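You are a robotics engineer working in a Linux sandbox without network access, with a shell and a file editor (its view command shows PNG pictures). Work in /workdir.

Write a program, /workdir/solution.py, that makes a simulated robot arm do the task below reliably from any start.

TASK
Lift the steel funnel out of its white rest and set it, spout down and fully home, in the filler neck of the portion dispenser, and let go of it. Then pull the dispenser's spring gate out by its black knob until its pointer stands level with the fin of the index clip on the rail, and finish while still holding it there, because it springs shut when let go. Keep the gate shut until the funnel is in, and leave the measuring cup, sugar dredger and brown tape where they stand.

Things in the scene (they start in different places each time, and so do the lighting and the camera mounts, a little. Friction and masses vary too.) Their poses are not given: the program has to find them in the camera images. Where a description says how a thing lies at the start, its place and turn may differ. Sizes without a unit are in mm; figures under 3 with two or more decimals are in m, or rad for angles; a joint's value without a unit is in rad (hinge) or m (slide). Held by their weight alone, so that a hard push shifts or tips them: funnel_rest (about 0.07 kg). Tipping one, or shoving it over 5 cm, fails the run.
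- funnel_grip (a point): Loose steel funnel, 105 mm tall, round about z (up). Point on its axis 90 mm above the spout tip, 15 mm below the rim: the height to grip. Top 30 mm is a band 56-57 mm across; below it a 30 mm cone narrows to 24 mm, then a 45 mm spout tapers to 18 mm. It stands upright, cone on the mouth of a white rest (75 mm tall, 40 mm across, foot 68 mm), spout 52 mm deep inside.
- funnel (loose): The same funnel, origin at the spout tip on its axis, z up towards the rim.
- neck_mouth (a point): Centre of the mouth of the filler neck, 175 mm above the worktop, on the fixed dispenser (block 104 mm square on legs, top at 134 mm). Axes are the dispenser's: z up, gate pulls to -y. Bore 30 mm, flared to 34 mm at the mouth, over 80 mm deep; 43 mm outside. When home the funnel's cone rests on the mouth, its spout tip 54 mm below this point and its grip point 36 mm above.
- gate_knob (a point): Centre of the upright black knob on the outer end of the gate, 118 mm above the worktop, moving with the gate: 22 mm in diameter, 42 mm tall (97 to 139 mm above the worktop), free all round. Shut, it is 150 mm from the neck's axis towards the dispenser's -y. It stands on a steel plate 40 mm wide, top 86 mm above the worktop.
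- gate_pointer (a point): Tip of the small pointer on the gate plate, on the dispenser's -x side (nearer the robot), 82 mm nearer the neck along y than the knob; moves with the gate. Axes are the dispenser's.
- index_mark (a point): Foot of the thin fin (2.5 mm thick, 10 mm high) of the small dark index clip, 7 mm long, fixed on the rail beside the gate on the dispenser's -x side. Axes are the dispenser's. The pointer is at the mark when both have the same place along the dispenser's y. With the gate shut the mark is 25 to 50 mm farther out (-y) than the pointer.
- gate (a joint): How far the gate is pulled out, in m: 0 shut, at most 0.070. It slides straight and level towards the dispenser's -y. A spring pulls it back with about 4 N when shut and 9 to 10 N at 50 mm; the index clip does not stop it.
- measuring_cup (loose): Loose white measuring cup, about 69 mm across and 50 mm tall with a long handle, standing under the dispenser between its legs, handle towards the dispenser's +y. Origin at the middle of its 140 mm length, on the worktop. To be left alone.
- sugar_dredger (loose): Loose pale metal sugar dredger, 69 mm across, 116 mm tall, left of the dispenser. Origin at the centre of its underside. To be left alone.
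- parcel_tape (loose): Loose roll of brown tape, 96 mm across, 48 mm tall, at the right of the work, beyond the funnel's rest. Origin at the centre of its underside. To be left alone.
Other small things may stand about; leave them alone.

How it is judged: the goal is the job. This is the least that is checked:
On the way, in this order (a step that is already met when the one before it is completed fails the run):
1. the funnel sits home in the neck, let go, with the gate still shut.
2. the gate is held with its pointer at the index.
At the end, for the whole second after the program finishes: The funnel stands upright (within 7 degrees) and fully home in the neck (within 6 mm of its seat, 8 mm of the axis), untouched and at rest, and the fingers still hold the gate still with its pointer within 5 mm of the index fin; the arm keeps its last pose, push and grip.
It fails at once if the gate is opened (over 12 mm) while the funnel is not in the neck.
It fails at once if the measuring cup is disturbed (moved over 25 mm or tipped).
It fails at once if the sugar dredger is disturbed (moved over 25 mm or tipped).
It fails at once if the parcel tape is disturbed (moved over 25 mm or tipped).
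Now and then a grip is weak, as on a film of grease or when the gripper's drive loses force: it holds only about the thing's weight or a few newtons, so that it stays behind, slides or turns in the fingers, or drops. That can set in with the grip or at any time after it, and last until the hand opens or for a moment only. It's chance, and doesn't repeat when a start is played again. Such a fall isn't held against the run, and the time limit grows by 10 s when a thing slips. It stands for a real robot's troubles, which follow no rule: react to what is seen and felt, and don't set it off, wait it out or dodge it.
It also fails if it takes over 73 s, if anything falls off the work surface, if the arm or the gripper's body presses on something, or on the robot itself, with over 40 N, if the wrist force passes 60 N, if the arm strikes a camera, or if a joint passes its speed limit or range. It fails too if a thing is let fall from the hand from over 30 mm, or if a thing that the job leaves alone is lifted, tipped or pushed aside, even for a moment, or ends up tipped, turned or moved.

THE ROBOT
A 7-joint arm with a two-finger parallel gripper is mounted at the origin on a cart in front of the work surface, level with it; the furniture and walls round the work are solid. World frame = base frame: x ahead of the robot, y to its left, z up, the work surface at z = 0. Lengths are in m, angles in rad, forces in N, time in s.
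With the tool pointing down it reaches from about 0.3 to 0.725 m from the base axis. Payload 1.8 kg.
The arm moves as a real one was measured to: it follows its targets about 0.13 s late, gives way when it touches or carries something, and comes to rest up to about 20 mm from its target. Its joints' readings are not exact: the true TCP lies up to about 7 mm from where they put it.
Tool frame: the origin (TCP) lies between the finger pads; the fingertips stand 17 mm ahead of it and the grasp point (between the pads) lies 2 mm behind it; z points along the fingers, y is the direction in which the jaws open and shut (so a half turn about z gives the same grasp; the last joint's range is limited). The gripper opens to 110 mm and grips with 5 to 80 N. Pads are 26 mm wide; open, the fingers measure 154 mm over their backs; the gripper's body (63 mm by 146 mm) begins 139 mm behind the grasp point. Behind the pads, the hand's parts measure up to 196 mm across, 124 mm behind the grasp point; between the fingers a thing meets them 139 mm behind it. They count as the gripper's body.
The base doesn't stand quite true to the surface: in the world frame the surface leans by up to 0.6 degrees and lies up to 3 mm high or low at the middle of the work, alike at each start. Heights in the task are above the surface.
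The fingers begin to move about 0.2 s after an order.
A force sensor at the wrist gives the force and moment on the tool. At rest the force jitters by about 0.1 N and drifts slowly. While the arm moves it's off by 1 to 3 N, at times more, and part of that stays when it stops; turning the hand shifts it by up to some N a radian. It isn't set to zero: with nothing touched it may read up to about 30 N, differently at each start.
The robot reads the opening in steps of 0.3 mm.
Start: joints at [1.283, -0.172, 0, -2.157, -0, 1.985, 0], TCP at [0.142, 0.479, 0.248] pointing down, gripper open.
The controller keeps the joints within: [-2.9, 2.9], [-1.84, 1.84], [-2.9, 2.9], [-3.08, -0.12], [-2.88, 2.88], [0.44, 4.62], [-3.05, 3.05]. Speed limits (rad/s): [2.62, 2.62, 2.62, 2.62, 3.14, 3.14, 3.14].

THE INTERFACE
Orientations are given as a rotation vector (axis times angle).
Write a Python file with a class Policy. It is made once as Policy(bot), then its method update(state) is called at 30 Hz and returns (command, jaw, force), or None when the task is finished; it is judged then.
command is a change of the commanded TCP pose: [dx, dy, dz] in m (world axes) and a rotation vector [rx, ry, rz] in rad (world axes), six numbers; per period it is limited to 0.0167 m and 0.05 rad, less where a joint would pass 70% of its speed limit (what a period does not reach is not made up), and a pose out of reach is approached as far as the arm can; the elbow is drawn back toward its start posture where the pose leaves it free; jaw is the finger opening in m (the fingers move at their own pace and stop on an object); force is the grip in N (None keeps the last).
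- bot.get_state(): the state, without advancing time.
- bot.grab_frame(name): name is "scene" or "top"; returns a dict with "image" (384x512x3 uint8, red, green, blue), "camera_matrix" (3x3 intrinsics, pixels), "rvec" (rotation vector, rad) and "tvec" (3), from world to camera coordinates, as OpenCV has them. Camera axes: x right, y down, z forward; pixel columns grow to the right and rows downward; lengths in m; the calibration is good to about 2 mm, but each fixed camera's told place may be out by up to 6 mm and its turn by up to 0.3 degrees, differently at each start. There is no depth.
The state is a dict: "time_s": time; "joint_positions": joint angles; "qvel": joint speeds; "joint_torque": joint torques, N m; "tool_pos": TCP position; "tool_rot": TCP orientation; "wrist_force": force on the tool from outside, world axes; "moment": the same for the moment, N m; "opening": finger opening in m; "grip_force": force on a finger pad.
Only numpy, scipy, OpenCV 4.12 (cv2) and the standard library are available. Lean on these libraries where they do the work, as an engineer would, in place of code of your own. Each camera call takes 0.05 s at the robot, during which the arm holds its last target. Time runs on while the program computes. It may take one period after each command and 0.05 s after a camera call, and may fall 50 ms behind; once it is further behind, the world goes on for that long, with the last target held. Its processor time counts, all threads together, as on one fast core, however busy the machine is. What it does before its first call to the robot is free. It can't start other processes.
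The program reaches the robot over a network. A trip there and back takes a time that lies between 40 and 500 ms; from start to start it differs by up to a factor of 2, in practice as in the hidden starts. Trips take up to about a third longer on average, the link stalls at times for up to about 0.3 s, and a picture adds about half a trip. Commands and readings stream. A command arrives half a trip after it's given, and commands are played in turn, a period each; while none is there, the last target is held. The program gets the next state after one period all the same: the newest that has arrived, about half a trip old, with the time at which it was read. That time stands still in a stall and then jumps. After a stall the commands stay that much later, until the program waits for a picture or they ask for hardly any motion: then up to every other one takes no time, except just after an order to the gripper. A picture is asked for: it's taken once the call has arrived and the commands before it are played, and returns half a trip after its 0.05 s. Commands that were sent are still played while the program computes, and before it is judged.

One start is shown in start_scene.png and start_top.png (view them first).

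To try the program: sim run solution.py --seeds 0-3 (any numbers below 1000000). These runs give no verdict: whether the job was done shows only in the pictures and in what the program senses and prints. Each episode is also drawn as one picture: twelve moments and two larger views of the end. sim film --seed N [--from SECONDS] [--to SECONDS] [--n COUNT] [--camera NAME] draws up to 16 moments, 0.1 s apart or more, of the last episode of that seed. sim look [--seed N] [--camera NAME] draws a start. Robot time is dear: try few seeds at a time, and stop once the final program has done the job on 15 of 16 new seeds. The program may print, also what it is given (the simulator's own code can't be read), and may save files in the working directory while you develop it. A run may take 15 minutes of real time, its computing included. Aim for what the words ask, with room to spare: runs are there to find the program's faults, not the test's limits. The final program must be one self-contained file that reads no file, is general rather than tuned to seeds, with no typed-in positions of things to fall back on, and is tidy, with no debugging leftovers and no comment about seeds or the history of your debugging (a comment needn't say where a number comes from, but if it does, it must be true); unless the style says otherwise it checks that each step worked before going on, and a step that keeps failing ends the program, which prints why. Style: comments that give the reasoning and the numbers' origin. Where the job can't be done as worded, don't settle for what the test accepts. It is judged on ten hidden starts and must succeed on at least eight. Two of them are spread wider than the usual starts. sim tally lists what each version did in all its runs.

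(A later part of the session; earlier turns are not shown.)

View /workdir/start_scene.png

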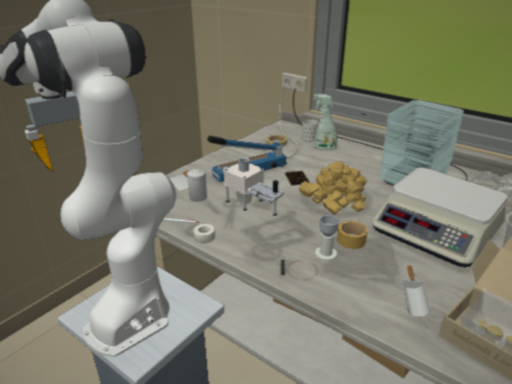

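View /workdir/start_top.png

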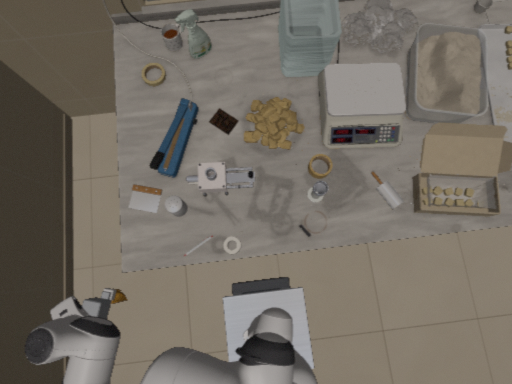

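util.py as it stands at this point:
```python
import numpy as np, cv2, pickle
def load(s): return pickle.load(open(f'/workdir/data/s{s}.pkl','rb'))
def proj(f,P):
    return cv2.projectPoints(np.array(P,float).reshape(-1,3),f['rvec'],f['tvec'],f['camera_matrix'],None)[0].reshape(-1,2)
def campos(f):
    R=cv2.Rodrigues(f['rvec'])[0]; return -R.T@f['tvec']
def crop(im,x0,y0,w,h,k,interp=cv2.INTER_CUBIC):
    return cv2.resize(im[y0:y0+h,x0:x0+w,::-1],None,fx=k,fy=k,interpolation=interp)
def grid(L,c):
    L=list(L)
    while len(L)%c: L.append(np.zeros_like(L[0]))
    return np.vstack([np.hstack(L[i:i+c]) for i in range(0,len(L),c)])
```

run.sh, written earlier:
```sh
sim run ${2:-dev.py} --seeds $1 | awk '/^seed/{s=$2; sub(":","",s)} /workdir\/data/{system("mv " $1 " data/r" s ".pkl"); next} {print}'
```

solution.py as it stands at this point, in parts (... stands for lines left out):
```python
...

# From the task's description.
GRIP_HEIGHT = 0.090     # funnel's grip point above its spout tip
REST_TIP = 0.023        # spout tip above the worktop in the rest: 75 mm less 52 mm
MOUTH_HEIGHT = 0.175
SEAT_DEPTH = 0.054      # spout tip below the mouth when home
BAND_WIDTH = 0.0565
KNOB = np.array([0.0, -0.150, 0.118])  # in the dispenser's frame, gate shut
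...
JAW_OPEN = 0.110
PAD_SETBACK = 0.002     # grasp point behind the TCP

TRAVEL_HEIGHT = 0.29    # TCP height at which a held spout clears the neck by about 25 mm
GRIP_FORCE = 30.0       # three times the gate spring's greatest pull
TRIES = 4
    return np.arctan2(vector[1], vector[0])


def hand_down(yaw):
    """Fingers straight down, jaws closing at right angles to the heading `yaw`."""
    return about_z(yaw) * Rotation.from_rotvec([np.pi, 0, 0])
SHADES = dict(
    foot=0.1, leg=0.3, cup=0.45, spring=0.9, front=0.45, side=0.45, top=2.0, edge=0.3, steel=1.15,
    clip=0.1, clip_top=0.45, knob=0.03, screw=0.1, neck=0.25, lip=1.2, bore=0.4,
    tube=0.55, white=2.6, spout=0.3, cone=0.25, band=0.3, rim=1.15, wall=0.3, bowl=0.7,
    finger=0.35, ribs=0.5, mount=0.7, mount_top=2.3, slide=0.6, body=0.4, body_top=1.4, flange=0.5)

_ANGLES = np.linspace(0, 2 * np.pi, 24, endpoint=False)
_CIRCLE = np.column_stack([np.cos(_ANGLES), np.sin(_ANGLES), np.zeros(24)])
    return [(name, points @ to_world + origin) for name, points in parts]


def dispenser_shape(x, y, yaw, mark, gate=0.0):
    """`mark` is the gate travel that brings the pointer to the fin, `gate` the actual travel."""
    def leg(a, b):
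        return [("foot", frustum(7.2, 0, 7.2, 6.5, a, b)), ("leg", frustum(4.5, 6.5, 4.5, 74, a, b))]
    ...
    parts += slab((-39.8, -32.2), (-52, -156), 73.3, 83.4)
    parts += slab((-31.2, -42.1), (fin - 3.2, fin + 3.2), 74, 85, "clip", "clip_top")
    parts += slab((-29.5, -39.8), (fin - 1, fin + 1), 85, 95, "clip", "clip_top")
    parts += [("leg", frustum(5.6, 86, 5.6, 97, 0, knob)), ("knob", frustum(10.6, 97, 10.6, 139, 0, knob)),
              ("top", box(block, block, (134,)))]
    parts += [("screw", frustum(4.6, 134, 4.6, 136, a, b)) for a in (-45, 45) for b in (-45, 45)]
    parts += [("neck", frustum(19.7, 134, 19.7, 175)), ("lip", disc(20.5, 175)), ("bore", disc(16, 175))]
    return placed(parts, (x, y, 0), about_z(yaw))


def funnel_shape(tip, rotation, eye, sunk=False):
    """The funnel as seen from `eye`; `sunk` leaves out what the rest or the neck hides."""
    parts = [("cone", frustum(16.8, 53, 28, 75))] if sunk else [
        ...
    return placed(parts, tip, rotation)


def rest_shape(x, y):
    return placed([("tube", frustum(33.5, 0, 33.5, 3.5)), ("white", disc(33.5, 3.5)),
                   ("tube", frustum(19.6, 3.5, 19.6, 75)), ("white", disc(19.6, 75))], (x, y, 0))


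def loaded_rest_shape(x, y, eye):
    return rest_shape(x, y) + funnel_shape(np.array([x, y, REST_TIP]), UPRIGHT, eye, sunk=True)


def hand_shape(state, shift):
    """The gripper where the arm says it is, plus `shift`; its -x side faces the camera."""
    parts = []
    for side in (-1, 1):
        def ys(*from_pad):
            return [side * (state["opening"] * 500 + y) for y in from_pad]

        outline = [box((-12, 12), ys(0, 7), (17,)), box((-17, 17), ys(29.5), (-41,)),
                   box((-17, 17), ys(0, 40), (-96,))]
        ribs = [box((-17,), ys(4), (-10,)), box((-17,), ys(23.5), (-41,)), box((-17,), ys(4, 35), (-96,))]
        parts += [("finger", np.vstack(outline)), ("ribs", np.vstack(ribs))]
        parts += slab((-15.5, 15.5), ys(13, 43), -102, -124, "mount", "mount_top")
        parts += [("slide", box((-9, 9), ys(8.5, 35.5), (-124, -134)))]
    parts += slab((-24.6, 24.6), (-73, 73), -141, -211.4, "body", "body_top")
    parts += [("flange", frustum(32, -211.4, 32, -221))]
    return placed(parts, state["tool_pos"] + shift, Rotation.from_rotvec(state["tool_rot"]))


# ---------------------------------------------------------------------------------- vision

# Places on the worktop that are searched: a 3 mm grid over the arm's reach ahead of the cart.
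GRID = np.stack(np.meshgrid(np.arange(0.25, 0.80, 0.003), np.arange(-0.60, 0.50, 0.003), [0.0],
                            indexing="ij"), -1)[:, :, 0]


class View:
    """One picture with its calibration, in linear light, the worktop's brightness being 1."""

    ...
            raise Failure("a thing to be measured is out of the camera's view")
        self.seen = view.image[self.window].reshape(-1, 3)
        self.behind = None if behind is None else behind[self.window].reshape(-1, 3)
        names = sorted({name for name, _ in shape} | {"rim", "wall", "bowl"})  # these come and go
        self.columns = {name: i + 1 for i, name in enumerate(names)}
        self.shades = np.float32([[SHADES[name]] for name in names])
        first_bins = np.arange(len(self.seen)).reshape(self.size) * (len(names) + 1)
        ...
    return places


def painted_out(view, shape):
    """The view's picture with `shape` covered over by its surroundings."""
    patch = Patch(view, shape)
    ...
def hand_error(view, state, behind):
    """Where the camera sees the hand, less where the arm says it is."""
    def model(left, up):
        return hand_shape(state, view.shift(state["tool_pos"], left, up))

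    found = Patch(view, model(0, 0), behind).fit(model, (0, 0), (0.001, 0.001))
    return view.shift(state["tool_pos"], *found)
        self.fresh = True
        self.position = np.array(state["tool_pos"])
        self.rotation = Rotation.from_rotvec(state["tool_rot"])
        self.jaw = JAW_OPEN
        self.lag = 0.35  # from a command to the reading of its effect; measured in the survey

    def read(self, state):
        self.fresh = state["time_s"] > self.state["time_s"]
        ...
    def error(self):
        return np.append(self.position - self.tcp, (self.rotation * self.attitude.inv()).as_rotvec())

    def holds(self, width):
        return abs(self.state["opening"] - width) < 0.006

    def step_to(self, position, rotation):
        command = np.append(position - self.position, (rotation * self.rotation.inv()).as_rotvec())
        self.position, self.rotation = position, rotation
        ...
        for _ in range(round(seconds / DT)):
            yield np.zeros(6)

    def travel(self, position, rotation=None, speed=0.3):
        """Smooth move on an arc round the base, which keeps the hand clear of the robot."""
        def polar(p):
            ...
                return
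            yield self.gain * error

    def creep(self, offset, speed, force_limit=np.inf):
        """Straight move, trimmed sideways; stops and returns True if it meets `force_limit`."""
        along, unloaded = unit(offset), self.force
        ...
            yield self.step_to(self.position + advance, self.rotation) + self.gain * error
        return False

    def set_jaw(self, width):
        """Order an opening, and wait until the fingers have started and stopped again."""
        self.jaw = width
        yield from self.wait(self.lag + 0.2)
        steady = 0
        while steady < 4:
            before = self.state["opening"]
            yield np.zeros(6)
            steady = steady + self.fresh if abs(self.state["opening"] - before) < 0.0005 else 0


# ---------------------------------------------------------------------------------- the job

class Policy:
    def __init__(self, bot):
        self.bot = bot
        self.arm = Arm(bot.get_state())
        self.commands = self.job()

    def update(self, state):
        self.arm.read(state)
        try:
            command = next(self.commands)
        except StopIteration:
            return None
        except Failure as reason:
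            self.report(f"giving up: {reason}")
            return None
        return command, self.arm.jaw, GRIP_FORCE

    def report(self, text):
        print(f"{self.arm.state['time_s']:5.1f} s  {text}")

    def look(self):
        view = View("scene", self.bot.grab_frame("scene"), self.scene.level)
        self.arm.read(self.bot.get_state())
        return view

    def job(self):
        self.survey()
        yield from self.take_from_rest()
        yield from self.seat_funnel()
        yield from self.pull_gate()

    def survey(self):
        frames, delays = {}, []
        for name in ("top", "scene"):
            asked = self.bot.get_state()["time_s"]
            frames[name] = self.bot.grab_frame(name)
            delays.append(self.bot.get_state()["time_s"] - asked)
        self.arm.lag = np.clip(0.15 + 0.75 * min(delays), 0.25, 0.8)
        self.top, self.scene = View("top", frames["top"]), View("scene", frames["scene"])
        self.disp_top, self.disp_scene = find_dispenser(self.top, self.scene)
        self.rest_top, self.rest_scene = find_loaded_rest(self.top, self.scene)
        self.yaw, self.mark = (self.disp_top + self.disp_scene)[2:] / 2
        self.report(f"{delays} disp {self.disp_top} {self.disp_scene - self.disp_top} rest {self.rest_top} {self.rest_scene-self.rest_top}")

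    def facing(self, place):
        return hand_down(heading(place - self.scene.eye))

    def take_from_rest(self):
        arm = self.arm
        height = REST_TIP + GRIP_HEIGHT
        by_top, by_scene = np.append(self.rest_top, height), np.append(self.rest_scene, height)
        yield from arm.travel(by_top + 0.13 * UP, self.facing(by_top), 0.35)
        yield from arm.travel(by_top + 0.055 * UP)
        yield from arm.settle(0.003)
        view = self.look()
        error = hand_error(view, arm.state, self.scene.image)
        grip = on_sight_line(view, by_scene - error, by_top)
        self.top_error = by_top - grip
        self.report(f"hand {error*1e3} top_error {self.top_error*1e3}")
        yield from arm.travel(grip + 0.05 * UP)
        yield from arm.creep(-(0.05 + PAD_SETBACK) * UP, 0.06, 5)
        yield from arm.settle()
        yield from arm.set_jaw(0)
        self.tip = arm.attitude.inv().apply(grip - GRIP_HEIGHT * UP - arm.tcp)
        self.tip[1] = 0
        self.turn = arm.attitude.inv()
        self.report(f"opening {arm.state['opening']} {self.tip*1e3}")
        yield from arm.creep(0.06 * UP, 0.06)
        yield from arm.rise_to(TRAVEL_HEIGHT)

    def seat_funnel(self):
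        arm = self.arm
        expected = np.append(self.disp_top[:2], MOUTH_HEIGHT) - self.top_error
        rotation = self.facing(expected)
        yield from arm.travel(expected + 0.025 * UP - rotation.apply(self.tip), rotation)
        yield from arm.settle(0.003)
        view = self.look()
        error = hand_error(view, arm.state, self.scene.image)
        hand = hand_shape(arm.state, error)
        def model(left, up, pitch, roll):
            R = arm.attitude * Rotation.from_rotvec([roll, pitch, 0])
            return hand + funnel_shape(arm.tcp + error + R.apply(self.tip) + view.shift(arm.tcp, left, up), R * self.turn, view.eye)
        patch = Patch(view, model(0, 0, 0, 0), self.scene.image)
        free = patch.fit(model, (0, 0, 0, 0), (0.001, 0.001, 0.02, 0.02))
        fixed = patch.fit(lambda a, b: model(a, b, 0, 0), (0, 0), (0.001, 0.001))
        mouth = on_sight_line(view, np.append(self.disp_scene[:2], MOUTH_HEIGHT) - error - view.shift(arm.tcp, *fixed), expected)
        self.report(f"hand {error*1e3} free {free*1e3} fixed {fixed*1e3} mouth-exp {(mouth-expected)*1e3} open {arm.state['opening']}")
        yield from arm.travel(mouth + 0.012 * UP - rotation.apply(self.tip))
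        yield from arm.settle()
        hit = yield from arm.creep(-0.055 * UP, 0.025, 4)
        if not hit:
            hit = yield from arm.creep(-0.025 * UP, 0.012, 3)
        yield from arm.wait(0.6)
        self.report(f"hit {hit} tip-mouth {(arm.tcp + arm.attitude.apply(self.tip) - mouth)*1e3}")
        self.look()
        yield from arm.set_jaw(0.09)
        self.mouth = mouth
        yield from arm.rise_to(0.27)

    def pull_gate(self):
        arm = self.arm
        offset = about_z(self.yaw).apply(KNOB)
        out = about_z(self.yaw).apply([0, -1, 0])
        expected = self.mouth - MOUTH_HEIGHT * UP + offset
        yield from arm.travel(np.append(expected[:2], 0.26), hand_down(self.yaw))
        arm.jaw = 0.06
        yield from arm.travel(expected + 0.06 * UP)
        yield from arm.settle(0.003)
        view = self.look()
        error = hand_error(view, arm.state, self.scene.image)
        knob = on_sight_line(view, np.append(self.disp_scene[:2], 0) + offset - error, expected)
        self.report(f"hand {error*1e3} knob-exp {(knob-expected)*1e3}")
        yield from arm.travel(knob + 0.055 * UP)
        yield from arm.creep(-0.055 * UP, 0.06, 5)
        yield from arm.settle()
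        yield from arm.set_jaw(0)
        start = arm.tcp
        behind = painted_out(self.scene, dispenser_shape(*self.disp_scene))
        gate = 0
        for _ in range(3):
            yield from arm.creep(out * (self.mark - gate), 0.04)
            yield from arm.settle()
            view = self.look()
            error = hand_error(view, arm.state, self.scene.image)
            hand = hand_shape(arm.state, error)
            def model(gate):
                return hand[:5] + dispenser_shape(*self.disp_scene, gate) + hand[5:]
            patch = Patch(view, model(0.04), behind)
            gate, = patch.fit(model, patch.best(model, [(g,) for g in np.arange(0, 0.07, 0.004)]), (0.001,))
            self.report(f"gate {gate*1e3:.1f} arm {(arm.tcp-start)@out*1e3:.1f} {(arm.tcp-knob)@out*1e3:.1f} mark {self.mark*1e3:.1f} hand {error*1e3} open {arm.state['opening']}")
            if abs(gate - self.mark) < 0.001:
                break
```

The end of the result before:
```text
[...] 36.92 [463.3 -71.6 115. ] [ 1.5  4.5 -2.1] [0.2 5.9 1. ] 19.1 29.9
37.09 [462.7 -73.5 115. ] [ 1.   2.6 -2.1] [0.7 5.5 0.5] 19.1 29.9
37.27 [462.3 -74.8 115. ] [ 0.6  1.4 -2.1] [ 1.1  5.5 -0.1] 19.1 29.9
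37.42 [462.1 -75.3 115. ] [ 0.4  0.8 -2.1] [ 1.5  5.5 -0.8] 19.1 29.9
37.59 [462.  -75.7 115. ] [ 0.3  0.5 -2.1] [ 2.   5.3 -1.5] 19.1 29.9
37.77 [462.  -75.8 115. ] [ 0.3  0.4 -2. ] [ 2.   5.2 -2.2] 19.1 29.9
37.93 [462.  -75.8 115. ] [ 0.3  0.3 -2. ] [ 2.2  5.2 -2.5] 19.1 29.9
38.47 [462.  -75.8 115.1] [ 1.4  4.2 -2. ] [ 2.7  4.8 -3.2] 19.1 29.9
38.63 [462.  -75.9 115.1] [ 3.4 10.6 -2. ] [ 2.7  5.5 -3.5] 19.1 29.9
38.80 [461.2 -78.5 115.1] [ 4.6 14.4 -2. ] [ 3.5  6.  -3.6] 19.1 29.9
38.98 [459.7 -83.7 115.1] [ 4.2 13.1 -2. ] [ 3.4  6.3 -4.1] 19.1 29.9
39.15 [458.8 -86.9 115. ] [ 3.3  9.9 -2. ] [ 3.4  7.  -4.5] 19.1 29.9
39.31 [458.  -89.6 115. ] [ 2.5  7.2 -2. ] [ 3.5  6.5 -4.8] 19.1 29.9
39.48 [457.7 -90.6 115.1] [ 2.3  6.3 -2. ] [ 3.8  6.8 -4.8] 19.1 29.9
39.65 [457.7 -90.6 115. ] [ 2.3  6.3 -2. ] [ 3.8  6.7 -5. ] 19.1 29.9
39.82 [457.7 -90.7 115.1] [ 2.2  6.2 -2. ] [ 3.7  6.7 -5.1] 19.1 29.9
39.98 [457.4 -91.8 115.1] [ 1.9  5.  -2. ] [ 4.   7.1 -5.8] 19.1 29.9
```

```bash
cd /workdir; cat >> util.py <<'E'
def show(pa,shape,size=(110,110),k=4):
    c=pa.cover(shape); col,r,w=pa.paint(c,pa.background(c)); o=[]
    gm=lambda a:(a.clip(0)*pa.view.level)**(1/2.2)*255
    for im in (gm(pa.seen),gm(pa.seen-r),128+150*r):
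        im=im.reshape(*pa.size,3); z=np.zeros((*size,3),np.uint8); im=im[-size[0]:,-size[1]:,::-1].clip(0,255); z[:im.shape[0],:im.shape[1]]=im
        o.append(cv2.resize(z,None,fx=k,fy=k,interpolation=cv2.INTER_CUBIC))
    return np.hstack(o)
def run(s): return pickle.load(open(f'/workdir/data/r{s}.pkl','rb'))
E
cat > t2.py <<'E'
from util import *; from solution import *
L=[]
for s in (0,2):
    log,sh,v=run(s); B=View('scene',sh[1][1]); n,f,st=sh[6]; V=View(n,f,B.level)
    behind=painted_out(B,dispenser_shape(*v['disp_scene'])); hand=hand_shape(st,hand_error(V,st,B.image))
    model=lambda g: hand[:5]+dispenser_shape(*v['disp_scene'],g)+hand[5:]
    pa=Patch(V,model(.04),behind); print([int(pa.cost(model(g))) for g in np.arange(0,.07,.004)]); L.append(show(pa,model(v['mark']),(90,95),5))
cv2.imwrite('pics/a.png',grid(L,1))
E
python3 t2.py
```

View /workdir/pics/a.png

View /workdir/pics/film_16_1.png

```text
[1922, 1915, 1926, 1947, 1960, 1966, 1966, 1986, 2047, 2081, 2091, 2100, 2107, 2118, 2127, 2137, 2144, 2151]
[2306, 2261, 2223, 2201, 2200, 2212, 2221, 2220, 2242, 2303, 2368, 2397, 2407, 2413, 2422, 2433, 2445, 2460]
```

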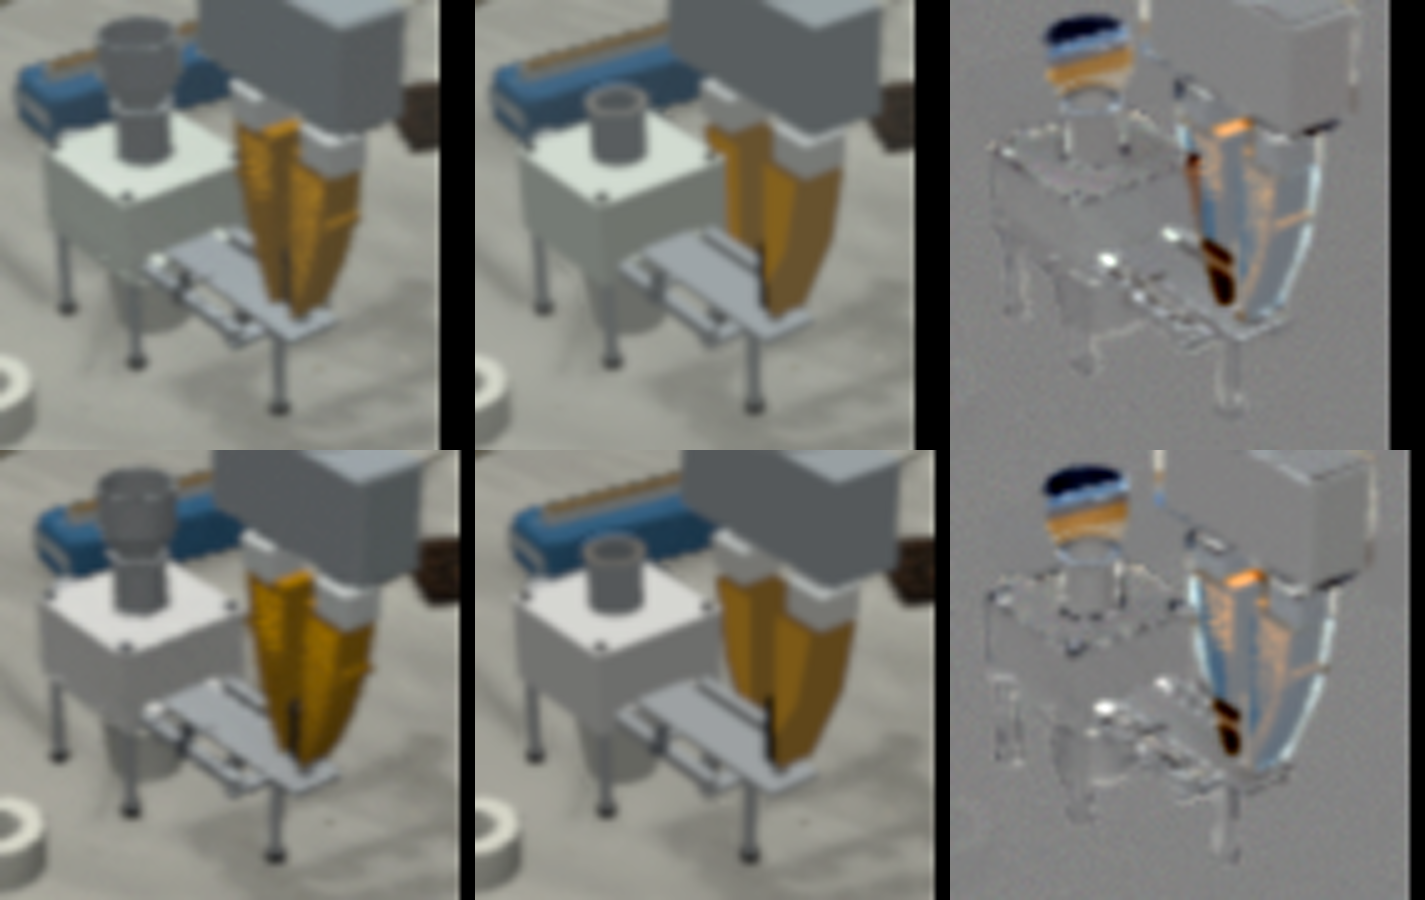

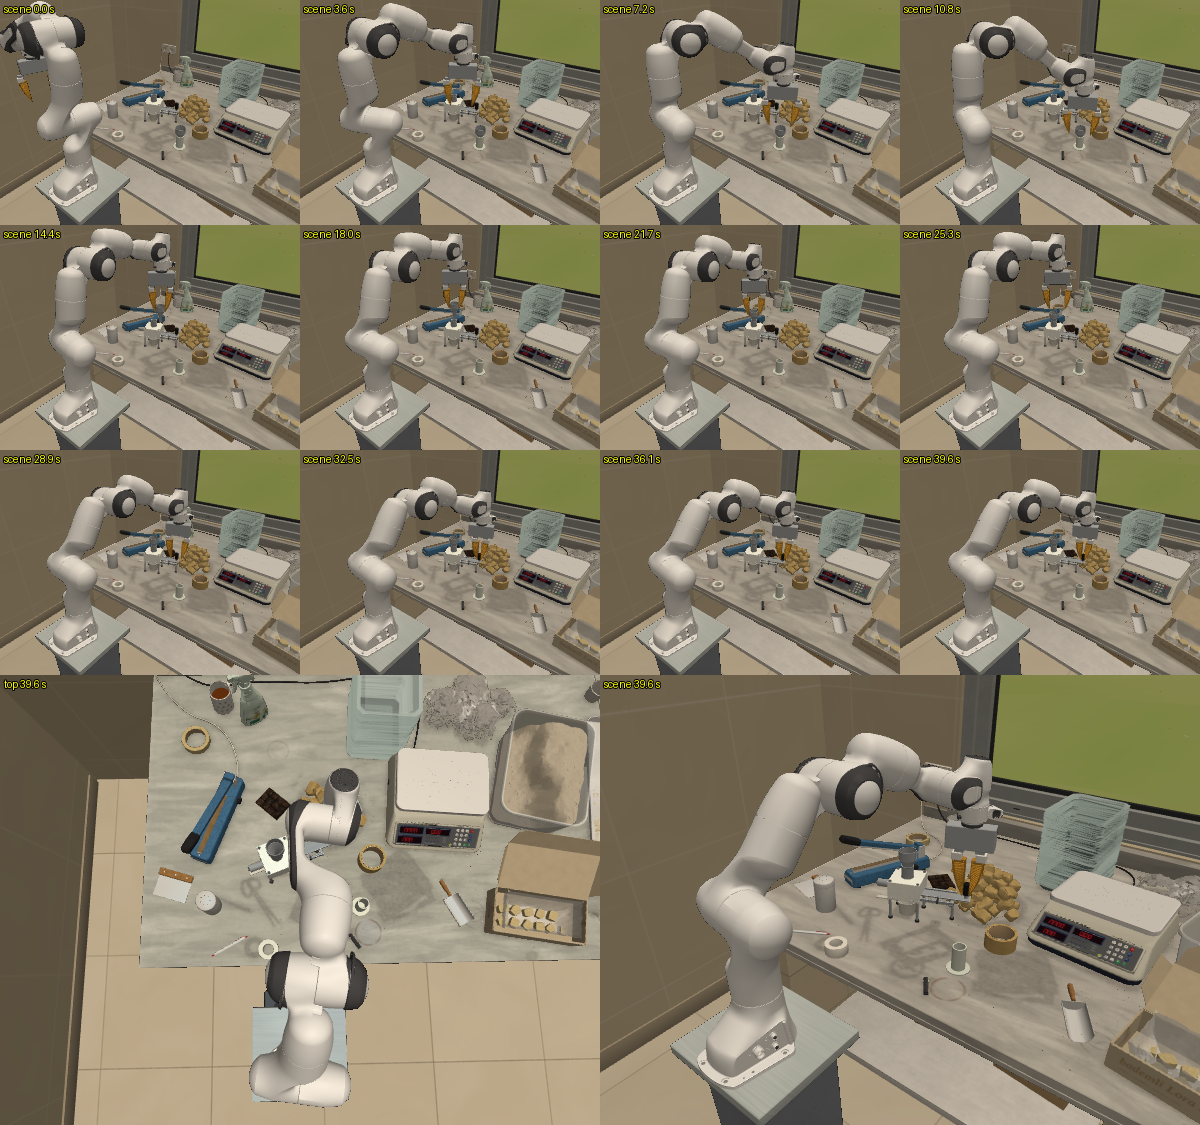

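```bash
cd /workdir; cat > edit1.py <<'E'
s=open('solution.py').read()
def rep(a,b):
    global s
    assert s.count(a)==1,a
    s=s.replace(a,b)
def between(a,b,new):
    global s
    i=s.index(a); j=s.index(b,i) if b else len(s)
    s=s[:i]+new+s[j:]

between("TRAVEL_HEIGHT =","def unit(",'''# A fallen funnel lies on its spout's tip (radius 9 mm) and its band's edge (28 mm, 75 mm on).
LYING_SLOPE = np.arctan2(28 - 9, 75)
# Spout tip above the mouth on the way there: the funnel can slide 30 mm and still be held.
CARRY_CLEARANCE = 0.035
CLEAR_HEIGHT = 0.275    # TCP height at which the fingertips pass 30 mm over the seated funnel
GRIP_FORCE = 30.0       # three times the gate spring's greatest pull
PAD_GIVE = 0.003        # the opening was seen to read this much under a thing's width
TOUCH_FORCE = 4.0       # just over the wrist sensor's 3 N of error in motion
TRIES = 4


class Failure(Exception):
    """The job cannot go on; the text says why."""


class Setback(Exception):
    """A step went wrong but can be tried again."""


''')
between("def hand_down(","# ------",'''def hand_down(yaw, lean=0.0, roll=0.0):
    """Fingers down, but for a `lean` towards the heading `yaw`, across which the jaws close."""
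    return Rotation.from_euler("ZYX", [yaw, -lean, np.pi + roll])


def lying(direction):
    """Rotation of a funnel that lies with its spout pointing to the heading `direction`."""
    return Rotation.from_euler("ZY", [direction, LYING_SLOPE - np.pi / 2])


''')
rep('''def hand_down(''','''def wrapped(angle):
    return (angle + np.pi) % (2 * np.pi) - np.pi


def hand_down(''')
rep("wall=0.3, bowl=0.7,\n","wall=0.3, bowl=0.7,\n    sheen=0.6, shine=1.0,\n")
rep('''def dispenser_shape(x, y, yaw, mark, gate=0.0):
    """`mark` is the gate travel that brings the pointer to the fin, `gate` the actual travel."""''',
'''def frame_shape(x, y, yaw, mark, gate):
    """The dispenser less its knob, the gate out by `gate`; at `mark` the pointer meets the fin."""''')
rep('''("knob", frustum(10.6, 97, 10.6, 139, 0, knob)),
              ("top"''','''("top"''')
between("def funnel_shape(","def rest_shape(",'''def knob_shape(x, y, yaw, gate):
    return placed([("knob", frustum(10.6, 97, 10.6, 139, 0, -150 - gate * 1e3))], (x, y, 0), about_z(yaw))


def dispenser_shape(x, y, yaw, mark):
    """The whole dispenser with its gate shut."""
    return frame_shape(x, y, yaw, mark, 0) + knob_shape(x, y, yaw, 0)


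def funnel_shape(grip, rotation, eye, sunk=False):
    """The funnel about its grip point; `sunk` leaves out what the rest or the neck hides."""
    outside = [("cone", frustum(16.8, 53, 28, 75))] if sunk else [
        ("spout", frustum(8.7, 0, 11.7, 45)), ("cone", frustum(11.7, 45, 28, 75))]
    outside += [("band", frustum(28, 75, 28, 104))]
    tip = grip - rotation.apply(GRIP_HEIGHT * UP)
    sight = rotation.inv().apply(eye - tip) - 0.104 * UP
    # The light comes from above, so a funnel on its side is brighter along the top.
    upness = np.tile(rotation.apply(_CIRCLE)[:, 2], 2)
    parts = []
    for name, points in outside if sight[2] > 0 else outside[::-1]:
        parts += [(name, points)]
        parts += [(lit, points[upness > least]) for lit, least in (("sheen", 0.4), ("shine", 0.8))
                  if upness.max() > least]
    if sight[2] > 0:
        parts += [("rim", disc(28, 104)), ("wall", disc(26, 104))]
        # The inside of the cone shows where the band's two ends, 30 mm apart, overlap in the view.
        end = disc(26, 0)[:, :2].astype(np.float32)
        area, overlap = cv2.intersectConvexConvex(end, end + np.float32(30 * sight[:2] / sight[2]))
        if area > 0:
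            parts += [("bowl", np.insert(overlap.reshape(-1, 2), 2, 104, axis=1))]
    return placed(parts, tip, rotation)


''')
between("def loaded_rest_shape(","# ------",'''def loaded_rest_shape(x, y, eye):
    return rest_shape(x, y) + funnel_shape(np.array([x, y, GRIP_IN_REST]), UPRIGHT, eye, sunk=True)


def hand_shape(state, shift, eye):
    """The gripper where the arm says it is, plus `shift`: its far finger, and all the rest.

    A thing that is held goes between the two in the drawing order.
    """
    def finger(side):
        def ys(*from_pad):
            return [side * (state["opening"] * 1e3 / 2 + y) for y in from_pad]

        outline = [box((-12, 12), ys(0, 7), (17,)), box((-15, 15), ys(29.5), (-41,)),
                   box((-15, 15), ys(0, 40), (-96,))]
        face = (15 * near_x,)
        ribs = [box(face, ys(4), (-10,)), box(face, ys(23.5), (-41,)), box(face, ys(4, 35), (-96,))]
        return ([("finger", np.vstack(outline)), ("ribs", np.vstack(ribs))]
                + slab((-15.5, 15.5), ys(13, 43), -102, -124, "mount", "mount_top")
                + [("slide", box((-9, 9), ys(8.5, 35.5), (-124, -134)))])

    origin, rotation = state["tool_pos"] + shift, Rotation.from_rotvec(state["tool_rot"])
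    near_x, near_y, _ = np.copysign(1, rotation.inv().apply(eye - state["tool_pos"]))
    body = slab((-24.6, 24.6), (-73, 73), -141, -211.4, "body", "body_top")
    body += [("flange", frustum(32, -211.4, 32, -221))]
    return placed(finger(-near_y), origin, rotation), placed(finger(near_y) + body, origin, rotation)


''')
rep("REST_TIP = 0.023        # spout tip above the worktop in the rest: 75 mm less 52 mm\n","GRIP_IN_REST = 0.113    # grip point above the worktop: 75 - 52 + 90 mm\nGRIP_IN_NECK = 0.211    # 175 + 36 mm\nGRIP_LYING = 0.031      # the band's radius, and 15 mm at LYING_SLOPE\n")
rep("MOUTH_HEIGHT = 0.175\n","")
rep('''        names = sorted({name for name, _ in shape} | {"rim", "wall", "bowl"})  # these come and go
''','''        names = {name for name, _ in shape}
        if "band" in names:  # these surfaces come and go as the funnel turns
            names |= {"rim", "wall", "bowl", "sheen", "shine"}
        names = sorted(names)
''')
rep('''def painted_out(''','''def find_fallen_funnel(views, empties):
    """(x, y, spout's heading) of a funnel on its side, by each view, or None if there is none.

    `empties` are pictures of the bench without it; it lies where both views differ from them.
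    """
    changes = []
    for view, empty in zip(views, empties):
        changed = np.float32(np.abs(view.image - empty).max(2) > 0.12)  # well over the pixel noise
        changes.append(cv2.GaussianBlur(view.sample(changed, GRID + GRIP_LYING * UP), (0, 0), 6))
    change = np.minimum(*changes)
    if change.max() < 0.25:
        return None
    middle = GRID[np.unravel_index(change.argmax(), change.shape)][:2]
    # The middle of its outline is about 15 mm from the grip point towards the spout.
    starts = [(*middle - 0.015 * np.array([np.cos(angle), np.sin(angle)]), angle) for angle in _ANGLES[::3]]
    poses = []
    for view, empty in zip(views, empties):
        def model(x, y, direction):
            return funnel_shape(np.array([x, y, GRIP_LYING]), lying(direction), view.eye)

        patch = Patch(view, [part for start in starts for part in model(*start)], empty)
        pose = patch.best(model, [patch.fit(model, start, (0.001, 0.001, 0.02)) for start in starts])
        if patch.cost([]) - patch.cost(model(*pose)) < EVIDENCE:
            return None
        poses.append(pose)
        starts = [pose]
    return poses


def painted_out(''')
rep('''class View:''','''# Drop in Patch.cost that shows a funnel to be there: the worth of some 40 plainly changed pixels.
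EVIDENCE = 30


class View:''')
rep('''[:, :, 0]


# Drop''','''[:, :, 0]
# Drop''')
rep('''        return hand_shape(state, view.shift(state["tool_pos"], left, up))
''','''        far, near = hand_shape(state, view.shift(state["tool_pos"], left, up), view.eye)
        return far + near
''')
rep('''        self.jaw = JAW_OPEN
''','''        self.jaw = JAW_OPEN
        self.load_width = None  # of the thing that should be between the fingers
''')
between("    def holds(","    def step_to",'''    def lost_grip(self):
        return self.load_width is not None and abs(self.state["opening"] + PAD_GIVE - self.load_width) > 0.007

''')
between("    def travel(","    def creep(",'''    def travel(self, position, rotation=None):
        """Smooth move on an arc round the base, which keeps the hand clear of the robot.

        The hand's yaw is counted from the arm's heading, as the last joint's angle is, so that
        the turn never leads through that joint's limit.
        """
        def polar(point, attitude):
            yaw, pitch, roll = attitude.as_euler("ZYX")
            return np.array([np.hypot(*point[:2]), heading(point), point[2],
                             wrapped(yaw - heading(point)), -pitch, wrapped(roll - np.pi)])

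        start = polar(self.position, self.rotation)
        change = polar(position, self.rotation if rotation is None else rotation) - start
        length = np.linalg.norm(change[:3] * (1, start[0], 1))
        # Means of 0.33 m/s and 0.7 rad/s keep the peaks under the controller's limits, beyond
        # which motion is lost; the root keeps the acceleration of short moves under 1 m/s^2.
        seconds = max(length / 0.33, np.linalg.norm(change[3:]) / 0.7, np.sqrt(5 * length), 0.2)
        for share in (1 - np.cos(np.linspace(0, np.pi, round(seconds / DT) + 1)[1:])) / 2:
            radius, angle, z, yaw, lean, roll = start + share * change
            yield self.step_to(np.array([radius * np.cos(angle), radius * np.sin(angle), z]),
                               hand_down(angle + yaw, lean, roll))

    def rise_to(self, height):
        if height > self.position[2]:
            yield from self.travel(np.append(self.position[:2], height))

    def arrive(self, position, rotation=None, tolerance=0.005):
        yield from self.travel(position, rotation)
        yield from self.wait(self.lag)
        yield from self.settle(tolerance)

    def settle(self, tolerance):
        """Trim until the hand has stayed at its pose for five readings, for 2.5 s at the most."""
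        good = 0
        for _ in range(round(2.5 / DT)):
            error = self.error()
            worst = max(np.linalg.norm(error[:3]), np.linalg.norm(error[3:]) * GRIP_HEIGHT)
            good = good + self.fresh if worst < tolerance else 0
            if good == 5:
                return
            yield self.gain * error

''')
between("    def set_jaw(",None,'''    def set_jaw(self, width):
        """Order an opening, and wait until the fingers have started and stopped again."""
        self.jaw, self.load_width = width, None
        first, steady = self.state["opening"], 0
        for _ in range(round(2 / DT)):
            before = self.state["opening"]
            yield np.zeros(6)
            now = self.state["opening"]
            started = abs(now - first) > 0.003 or abs(now - width) < 0.003
            steady = steady + self.fresh if started and abs(now - before) < 0.0005 else 0
            if steady == 4:
                return

    def grasp(self, width):
        """Close on a thing; from then on Policy.update watches that it stays in the fingers."""
        yield from self.set_jaw(0.0)
        self.load_width = width


# ---------------------------------------------------------------------------------- the job

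class Policy:
    """A place named `..._top` or `..._scene` is as that camera has it; others are the arm's."""

    def __init__(self, bot):
        self.bot = bot
        self.arm = Arm(bot.get_state())
        self.out_of_view = self.arm.position, self.arm.rotation
        self.commands = self.job()

    def update(self, state):
        self.arm.read(state)
        try:
            if self.arm.lost_grip():
                self.arm.load_width = None
                command = self.commands.throw(Setback("the fingers lost their hold"))
            else:
                command = next(self.commands)
        except StopIteration:
            return None
        except Failure as reason:
            self.report(f"giving up: {reason}")
            return None
        return command, self.arm.jaw, GRIP_FORCE

    def report(self, text):
        print(f"{self.arm.state['time_s']:5.1f} s  {text}")

    def job(self):
        funnel = self.survey()
        yield from self.place_funnel(funnel)
        yield from self.open_gate()

    # ------------------------------------------------------------------------------ looking

    def survey(self):
        """Locate the dispenser and its mark; returns the funnel in the form take_funnel wants."""
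        frames, delays = {}, []
        for name in ("top", "scene"):
            asked = self.bot.get_state()["time_s"]
            frames[name] = self.bot.grab_frame(name)
            delays.append(self.bot.get_state()["time_s"] - asked)
        # The arm's own 0.13 s, and a picture's wait as the measure of the network's delay.
        self.arm.lag = np.clip(0.13 + min(delays), 0.25, 0.8)
        self.top, self.scene = View("top", frames["top"]), View("scene", frames["scene"])
        self.dispenser_top, self.dispenser_scene = find_dispenser(self.top, self.scene)
        if abs(self.dispenser_top[3] - self.dispenser_scene[3]) > 0.006:
            raise Failure("the cameras disagree about the index clip")
        self.yaw, self.mark = (self.dispenser_top + self.dispenser_scene)[2:] / 2
        self.seat_top = np.append(self.dispenser_top[:2], GRIP_IN_NECK)
        self.seat_scene = np.append(self.dispenser_scene[:2], GRIP_IN_NECK)
        self.seat = self.seat_top  # improved as the arm's own error comes to be known
        self.rest_top, self.rest_scene = find_loaded_rest(self.top, self.scene)
        return np.append(self.rest_top, GRIP_IN_REST), np.append(self.rest_scene, GRIP_IN_REST), UPRIGHT

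    def picture(self, name):
        view = View(name, self.bot.grab_frame(name), getattr(self, name).level)
        self.arm.read(self.bot.get_state())
        return view

    def look_at_hand(self):
        """A scene picture, the hand's error in it, and the hand's shape where it is seen."""
        view = self.picture("scene")
        error = hand_error(view, self.arm.state, self.scene.image)
        return view, error, hand_shape(self.arm.state, error, view.eye)

    def funnel_in_neck(self, reach, tilt):
        """Whether the funnel is seen within `reach` of its seat and within `tilt` of upright."""
        def model(left, up, about_x, about_y):
            # It tips about the mouth, on which its cone rests.
            rotation = Rotation.from_rotvec([about_x, about_y, 0])
            above = (GRIP_HEIGHT - SEAT_DEPTH) * UP
            grip = self.seat_scene + view.shift(self.seat_scene, left, up) - above + rotation.apply(above)
            return far + funnel_shape(grip, rotation, view.eye, sunk=True) + near

        view, _, (far, near) = self.look_at_hand()
        patch = Patch(view, model(0, 0, 0, 0), self.scene.image)
        start = patch.best(model, [(0, up, 0, 0) for up in np.arange(0, 0.06, 0.006)])
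        pose = patch.fit(model, start, (0.001, 0.001, 0.02, 0.02))
        evidence = patch.cost(far + near) - patch.cost(model(*pose))
        self.report(f"DBG neck {pose*1e3} ev {evidence:.0f}")
        return evidence > EVIDENCE and np.hypot(*pose[:2]) < reach and np.hypot(*pose[2:]) < tilt

    def funnel_is_home(self):
        return self.funnel_in_neck(0.0045, np.radians(6))  # inside the task's 6 mm and 7 degrees

    def find_funnel_again(self):
        """With the arm out of view: the funnel in the neck, in its rest or on the worktop."""
        views = self.picture("top"), self.picture("scene")
        if self.funnel_in_neck(0.015, np.radians(20)):
            return self.seat_top, self.seat_scene, UPRIGHT
        firsts, rests = (self.top, self.scene), (self.rest_top, self.rest_scene)
        empties = [painted_out(first, funnel_shape(np.append(rest, GRIP_IN_REST), UPRIGHT, first.eye, sunk=True))
                   for first, rest in zip(firsts, rests)]
        fallen = find_fallen_funnel(views, empties)
        if fallen:
            self.report(f"DBG fallen {fallen}")
            return *(np.append(pose[:2], GRIP_LYING) for pose in fallen), lying(np.mean(fallen, 0)[2])
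        grips = [np.append(rest, GRIP_IN_REST) for rest in find_loaded_rest(*views)]
        shape = funnel_shape(grips[1], UPRIGHT, views[1].eye, sunk=True)
        patch = Patch(views[1], shape, empties[1])
        if patch.cost([]) - patch.cost(shape) < EVIDENCE:
            raise Failure("the funnel is not in the neck, in its rest or on its side on the worktop")
        return *grips, UPRIGHT

    # --------------------------------------------------------------------------- the funnel

    def place_funnel(self, funnel):
        arm = self.arm
        for _ in range(TRIES):
            try:
                yield from self.take_funnel(*funnel)
                yield from self.seat_funnel()
            except Setback as reason:
                self.report(f"funnel: {reason}")
            # Up before opening: fingers that have shut on nothing may be inside the funnel.
            yield from arm.rise_to(CLEAR_HEIGHT)
            yield from arm.wait(arm.lag)
            if self.funnel_is_home():
                self.report("the funnel is home and let go")
                return
            yield from arm.travel(*self.out_of_view)
            yield from arm.wait(arm.lag)
            funnel = self.find_funnel_again()
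        raise Failure(f"the funnel is not home after {TRIES} tries")

    def facing_camera(self, place):
        """Jaws across the line of sight: the camera sees between them and can centre them."""
        return hand_down(heading(place - self.scene.eye))

    def attitude_for_fallen(self, grip, rotation, opening):
        """Hand attitude for a funnel on its side.

        Standing it up takes a turn of 76 degrees. The hand leans by about half of that now and by
        the other half at the neck, as far as its reach and the things round about allow.
        """
        direction = heading(-rotation.apply(UP))
        knob = self.seat_top + about_z(self.yaw).apply(KNOB)
        # Upright cylinders (place, radius, height) round the block, the gate and the rest.
        obstacles = [(self.seat_top, 0.075, 0.18), ((self.seat_top + 3 * knob) / 4, 0.06, 0.1),
                     (knob, 0.02, 0.145), (self.rest_top, 0.035, 0.08)]
        # The hand's outline along the jaws at each distance behind the TCP, and its thickness.
        outline = np.vstack([box((-half_x, half_x), np.linspace(-1, 1, 9) * (opening / 2 + finger), (-back,))
                             for back in np.arange(-0.017, 0.22, 0.015)
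                             for finger, half_x in [(np.interp(back, (-0.017, 0.1), (0.01, 0.045)),
                                                     np.interp(back, (0.12, 0.14), (0.015, 0.032)))]])
        for lean in np.radians([40, 33, 26, 20]):
            attitude = hand_down(direction, lean)
            if abs(wrapped(direction - heading(grip))) > 2.3:  # too near the last joint's limit
                attitude *= about_z(np.pi)
            points = grip + attitude.apply(outline)
            wrist = grip - attitude.apply(0.33 * UP)
            if np.hypot(*wrist[:2]) < 0.725 and not any(
                    np.any((np.linalg.norm(points[:, :2] - place[:2], axis=1) < radius) & (points[:, 2] < height))
                    for place, radius, height in obstacles):
                return attitude
        raise Failure("the funnel has fallen where the hand cannot get round it")

    def take_funnel(self, grip_top, grip_scene, rotation):
        """Grip the funnel's band and lift it free; notes how it sits in the hand."""
        arm = self.arm
        if rotation is UPRIGHT:
            arm.jaw = JAW_OPEN
            attitude = self.facing_camera(grip_top)
        else:
            arm.jaw = BAND_WIDTH + 0.025  # no wider than needed, down among other things
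            attitude = self.attitude_for_fallen(grip_top, rotation, arm.jaw)
        hover = 0.06 * UP  # the fingertips are then 15 mm or more over the funnel
        yield from arm.travel(np.append(grip_top[:2], CLEAR_HEIGHT), attitude)
        yield from arm.arrive(grip_top + hover)
        view, error, _ = self.look_at_hand()
        grip = on_sight_line(view, grip_scene - error, grip_top)
        self.seat = self.seat_top + grip - grip_top
        self.report(f"DBG hand {error*1e3} grip-top {(grip-grip_top)*1e3}")
        yield from arm.travel(grip + attitude.apply(PAD_SETBACK * UP) + hover)
        if (yield from arm.creep(-hover, 0.06, TOUCH_FORCE)):
            raise Setback("the fingers met something on the way down")
        yield from arm.settle(0.002)
        yield from arm.grasp(BAND_WIDTH)
        self.held_at = arm.attitude.inv().apply(grip - arm.tcp) * (1, 0, 1)  # the jaws centre it
        self.held_axis = unit(arm.attitude.inv().apply(rotation.apply(UP)) * (1, 0, 1))
        self.report(f"DBG held {self.held_at*1e3} {arm.state['opening']}")
        yield from arm.creep(0.06 * UP, 0.06)  # straight up until the spout is out of its hole

    def attitude_for_neck(self):
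        """Hand attitude in which the held funnel is upright."""
        lean = np.arctan2(self.held_axis[0], -self.held_axis[2])
        yaw = heading(self.seat - self.scene.eye)
        if abs(lean) > 0.4:
            # Lean over the gate, where the hand neither hides the funnel nor runs out of reach.
            yaw += 0.6 - np.pi * (lean > 0)
        return hand_down(yaw, lean)

    def sight_spout(self):
        """Measure the funnel in the hand and the seat; returns whether the funnel was as thought."""
        def model(left, up, swing=0.0):
            turned = Rotation.from_rotvec(swing * jaws) * rotation
            return far + funnel_shape(grip + view.shift(grip, left, up), turned, view.eye) + near

        arm = self.arm
        view, error, (far, near) = self.look_at_hand()
        grip = arm.tcp + error + arm.attitude.apply(self.held_at)
        rotation = Rotation.align_vectors([arm.attitude.apply(self.held_axis)], [UP])[0]
        jaws = arm.attitude.apply([0, 1, 0])
        # Between flat pads it can only slide, and swing about the line through them.
        patch = Patch(view, model(0, -0.03), self.scene.image)
        start = patch.best(model, [(0, up, swing) for up in np.arange(-0.024, 0.02, 0.008)
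                                   for swing in (-0.5, -0.25, 0, 0.25, 0.5)])
        *shift, swing = patch.fit(model, start, (0.001, 0.001, 0.02))
        self.report(f"DBG spout {np.array(shift)*1e3} swing {swing:.3f}")
        if abs(swing) < 0.06:  # no more than the scatter of this fit
            shift, swing = patch.fit(model, shift, (0.001, 0.001)), 0.0
        shift = view.shift(grip, *shift)
        slid = np.linalg.norm(shift) > 0.005
        if slid:
            self.held_at += arm.attitude.inv().apply(shift)
        else:
            error = error + shift
        self.held_axis = Rotation.from_rotvec([0, swing, 0]).apply(self.held_axis)
        self.aim = on_sight_line(view, self.seat_scene - error, self.seat)
        self.report(f"DBG aim-exp {(self.aim-self.seat)*1e3}")
        return not slid and swing == 0

    def seat_funnel(self):
        """Lower the held funnel into the neck, and let go only once it is seen to be in."""
        def over(seat, clearance):
            return seat + (SEAT_DEPTH + clearance) * UP - attitude.apply(self.held_at)

        arm = self.arm
        for _ in range(TRIES + 1):
            attitude = self.attitude_for_neck()
            yield from arm.rise_to(over(self.seat, CARRY_CLEARANCE)[2])
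            yield from arm.arrive(over(self.seat, CARRY_CLEARANCE), attitude)
            if not self.sight_spout():
                self.report("the funnel has shifted in the fingers; aiming afresh")
                continue
            yield from arm.arrive(over(self.aim, 0.015), tolerance=0.0025)
            if not (yield from arm.creep(-(SEAT_DEPTH + 0.005) * UP, 0.04, TOUCH_FORCE)):
                # The last 10 mm, and 10 more of which the soft arm makes a push of a few newtons.
                yield from arm.creep(-0.02 * UP, 0.02, TOUCH_FORCE / 2)
            yield from arm.wait(arm.lag)
            self.report(f"DBG in {(arm.tcp + arm.attitude.apply(self.held_at)-self.aim)*1e3}")
            if self.funnel_in_neck(0.012, np.radians(12)):  # from here its cone guides it home
                self.seat = np.append((arm.tcp + arm.attitude.apply(self.held_at))[:2], self.aim[2])
                yield from arm.set_jaw(0.09)
                return
            self.report("the spout did not go in; aiming afresh")
        raise Failure("the spout will not go into the neck")

    # ----------------------------------------------------------------------------- the gate

    def open_gate(self):
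        arm = self.arm
        for _ in range(TRIES):
            knob = yield from self.sight_knob()
            try:
                yield from self.pull_to_mark(knob)
                return
            except Setback as reason:
                self.report(f"gate: {reason}")
            # Lead the gate shut rather than let it snap, then take a fresh hold.
            arm.load_width = None
            yield from arm.arrive(np.append(knob[:2], arm.position[2]), tolerance=0.003)
            yield from arm.set_jaw(KNOB_JAW)
            yield from arm.rise_to(knob[2] + KNOB_HOVER)
        raise Failure(f"the gate is not at its index after {TRIES} tries")

    def sight_knob(self):
        """Hover over the knob, jaws along the gate, and return the knob's place."""
        arm = self.arm
        from_seat = about_z(self.yaw).apply(KNOB) - GRIP_IN_NECK * UP
        expected = self.seat + from_seat
        yield from arm.travel(np.append(expected[:2], arm.position[2]), hand_down(self.yaw))
        arm.jaw = KNOB_JAW
        yield from arm.arrive(expected + KNOB_HOVER * UP)
        view, error, _ = self.look_at_hand()
        self.report(f"DBG knob-exp {(on_sight_line(view, self.seat_scene + from_seat - error, expected)-expected)*1e3}")
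        return on_sight_line(view, self.seat_scene + from_seat - error, expected)

    def gate_seen(self):
        """How far the gate is out, by its plate, pointer and knob in the scene camera."""
        def model(gate):
            return frame_shape(*self.dispenser_scene, gate) + far + knob_shape(*self.dispenser_scene[:3], gate) + near

        view, _, (far, near) = self.look_at_hand()
        patch = Patch(view, model(0.07), painted_out(self.scene, dispenser_shape(*self.dispenser_scene)))
        start = patch.best(model, [(gate,) for gate in np.arange(0, 0.07, 0.004)])
        return patch.fit(model, start, (0.001,))[0]

    def pull_to_mark(self, knob):
        """With the jaws along the gate the knob is centred in them, so it moves as the TCP does."""
        arm = self.arm
        outward = about_z(self.yaw).apply([0, -1, 0])
        # Gripping 3 mm high leaves the fingertips 18 mm over the gate's plate.
        yield from arm.travel(knob + (KNOB_HOVER + 0.003) * UP)
        if (yield from arm.creep(-KNOB_HOVER * UP, 0.06, TOUCH_FORCE)):
            raise Setback("the fingers met something on the way down")
        yield from arm.settle(0.002)
        yield from arm.grasp(KNOB_WIDTH)
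        arm.position = shut = arm.tcp  # the gate guides the hand now: trims must not fight it
        for _ in range(TRIES):
            yield from arm.creep(outward * (self.mark - (arm.position - shut) @ outward), 0.04)
            yield from arm.settle(0.0007)
            yield from arm.wait(arm.lag)
            seen = self.gate_seen()
            felt = (arm.tcp - shut) @ outward
            self.report(f"DBG seen {seen*1e3:.1f} felt {felt*1e3:.1f} hand {(arm.tcp-knob)@outward*1e3:.1f} mark {self.mark*1e3:.1f} {self.dispenser_top[3]*1e3:.1f}")
            if abs(seen - felt) > 0.005:
                raise Setback("it has not come along with the hand")
            if abs((seen + felt) / 2 - self.mark) < 0.0012:
                break
            shut = shut - outward * (seen - felt) / 2
        else:
            raise Setback("it does not come to rest at the index")
        if not self.funnel_is_home():
            raise Failure("the funnel has left its seat")
        yield from arm.wait(0.1)  # lets update() check the hold once more
        self.report(f"holding the gate {seen * 1e3:.1f} mm out; the index is at {self.mark * 1e3:.1f} mm")
''')
rep("TRIES = 4\n","KNOB_JAW = 0.06         # 19 mm to spare on each side of the knob\nKNOB_HOVER = 0.055      # TCP over the knob's centre: the fingertips are 17 mm over its top\nTRIES = 4\n")
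open('solution.py','w').write(s)
E
python3 edit1.py && python3 -c "
from solution import *
R=hand_down(.3,.7); print(R.apply(UP)); ax=R.inv().apply(lying(.3).apply(UP)); print(lying(.3).apply(UP),ax)
l=np.arctan2(ax[0],-ax[2]); print(l, hand_down(0,l).apply(ax), hand_down(0,l).apply(UP))
"; bash run.sh 2-5
```

```text
[ 0.61544466  0.19037934 -0.76484219]
[-0.92608164 -0.28647062  0.24557562] [-5.83216603e-01  3.04724218e-17 -8.12316683e-01]
-0.62268287769822 [-1.90222755e-16  6.90076808e-17  1.00000000e+00] [-5.83216603e-01 -1.22464680e-16 -8.12316683e-01]
seed 2: ran (32.8 s, 2.08 s of it while the program computed)
  peaks (forces smoothed over 0.04 s; joint_speed as a share of its limit): {'wrist_N': 11.58, 'joint_speed': 0.31}
  printed:
      6.8 s  DBG hand [-2.6115  4.8878 -2.0785] grip-top [-3.3274  1.4226  0.5241]
      9.1 s  DBG held [-1.2936  0.     -1.5893] 0.054432
     13.3 s  DBG spout [ 0.1056 -1.5198] swing 0.007
     13.3 s  DBG aim-exp [-0.6811  1.0029  0.2785]
     18.5 s  DBG in [-0.98   -1.2481  0.9076]
     18.9 s  DBG neck [ -0.3624   0.0547 -50.3393   1.7376] ev 225
     20.9 s  DBG neck [ -0.3047   0.5105 -39.378    9.6028] ev 232
     20.9 s  the funnel is home and let go
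     24.0 s  DBG knob-exp [ 1.2864 -0.4971 -0.9894]
     30.5 s  DBG seen 31.5 felt 31.9 hand 31.1 mark 30.9 32.0
     31.0 s  DBG neck [ -0.7052   0.5235 -54.8313   6.7826] ev 233
     31.4 s  holding the gate 31.5 mm out; the index is at 30.9 mm
seed 3: ran (65.76 s, 3.25 s of it while the program computed)
  peaks (forces smoothed over 0.04 s; joint_speed as a share of its limit): {'wrist_N': 12.37, 'joint_speed': 0.23}
  printed:
      6.3 s  DBG hand [-0.9793  1.8073 -1.8237] grip-top [-1.6098  4.298   2.2704]
      8.8 s  DBG held [-1.0218  0.     -1.1882] 0.053136
     13.3 s  DBG spout [ 0.5742 -0.3549] swing -0.018
     13.3 s  DBG aim-exp [-0.6078  0.4829  1.8887]
     18.2 s  DBG in [-0.2676 -0.4577 -0.4472]
     18.6 s  DBG neck [ 0.85   -0.306   9.8673 33.614 ] ev 135
     20.6 s  DBG neck [ -0.3678   0.4189 -29.9283 -22.352 ] ev 142
     20.6 s  the funnel is home and let go
     23.0 s  DBG knob-exp [ 0.1928 -0.2482 -1.9112]
     30.2 s  DBG seen 36.0 felt 36.7 hand 33.7 mark 38.5 39.5
     32.5 s  DBG seen 91.4 felt 38.3 hand 35.7 mark 38.5 39.5
     32.5 s  gate: it has not come along with the hand
     38.3 s  DBG knob-exp [-0.111   0.2358 -1.5878]
     45.5 s  DBG seen 36.2 felt 37.0 hand 34.5 mark 38.5 39.5
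     48.1 s  DBG seen 91.0 felt 38.2 hand 36.0 mark 38.5 39.5
     48.1 s  gate: it has not come along with the hand
     53.5 s  DBG knob-exp [-0.0423  0.1265 -1.4916]
     60.8 s  DBG seen 36.3 felt 37.2 hand 34.5 mark 38.5 39.5
     63.6 s  DBG seen 38.1 felt 38.4 hand 36.2 mark 38.5 39.5
     64.1 s  DBG neck [ -0.405    0.346  -28.5613 -18.8969] ev 143
     64.3 s  holding the gate 38.1 mm out; the index is at 38.5 mm
seed 4: ran (33.94 s, 1.87 s of it while the program computed)
  peaks (forces smoothed over 0.04 s; joint_speed as a share of its limit): {'wrist_N': 9.28, 'joint_speed': 0.31}
  printed:
      7.7 s  DBG hand [-0.1694  0.367  -5.2854] grip-top [ 0.8981 -4.4342  4.6004]
     10.7 s  DBG held [ 0.1486 -0.     -2.081 ] 0.054432
     15.6 s  DBG spout [-0.6385 -3.0701] swing -0.047
     15.6 s  DBG aim-exp [-2.3662  2.3152  3.5571]
     20.6 s  DBG in [-0.4834 -0.9291 -1.2593]
     20.8 s  DBG neck [ -0.0726  -0.1255   5.3204 -14.8511] ev 271
     22.6 s  DBG neck [ -0.3229  -0.0034 -18.9187   3.0825] ev 275
     22.6 s  the funnel is home and let go
     25.2 s  DBG knob-exp [ 0.2566 -0.5625 -4.1604]
     31.9 s  DBG seen 37.7 felt 38.7 hand 31.1 mark 38.6 39.3
     32.2 s  DBG neck [ -0.853    0.0212 -29.1868 -14.0557] ev 274
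     32.5 s  holding the gate 37.7 mm out; the index is at 38.6 mm
seed 5: ran (39.18 s, 2.29 s of it while the program computed)
  peaks (forces smoothed over 0.04 s; joint_speed as a share of its limit): {'wrist_N': 10.35, 'joint_speed': 0.31}
  printed:
      7.9 s  DBG hand [-0.8674  1.8321 -3.7852] grip-top [-0.6476 -1.0353  3.1225]
     11.2 s  DBG held [-0.3123 -0.     -3.9306] 0.054432
     16.4 s  DBG spout [ 0.4354 -1.7202] swing -0.024
     16.4 s  DBG aim-exp [-3.2241  2.1869  2.938 ]
     21.7 s  DBG in [-0.3286  0.103  -0.6896]
     21.9 s  DBG neck [ -0.3782  -0.3716 -32.2658  12.6265] ev 313
     23.8 s  DBG neck [ 0.6801  0.9765 34.4638 26.0992] ev 322
     23.8 s  the funnel is home and let go
     26.6 s  DBG knob-exp [ 0.1956 -1.3188 -4.307 ]
     33.8 s  DBG seen 36.7 felt 37.7 hand 32.1 mark 38.6 39.0
     36.9 s  DBG seen 37.7 felt 38.5 hand 33.4 mark 38.6 39.0
     37.5 s  DBG neck [ 0.7908  0.3673 20.1841 43.3232] ev 322
     37.8 s  holding the gate 37.7 mm out; the index is at 38.6 mm
seed 2 drawn, picture: /workdir/pics/film_20_2.png
seed 3 drawn, picture: /workdir/pics/film_20_3.png
seed 4 drawn, picture: /workdir/pics/film_20_4.png
seed 5 drawn, picture: /workdir/pics/film_20_5.png
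4 run
```

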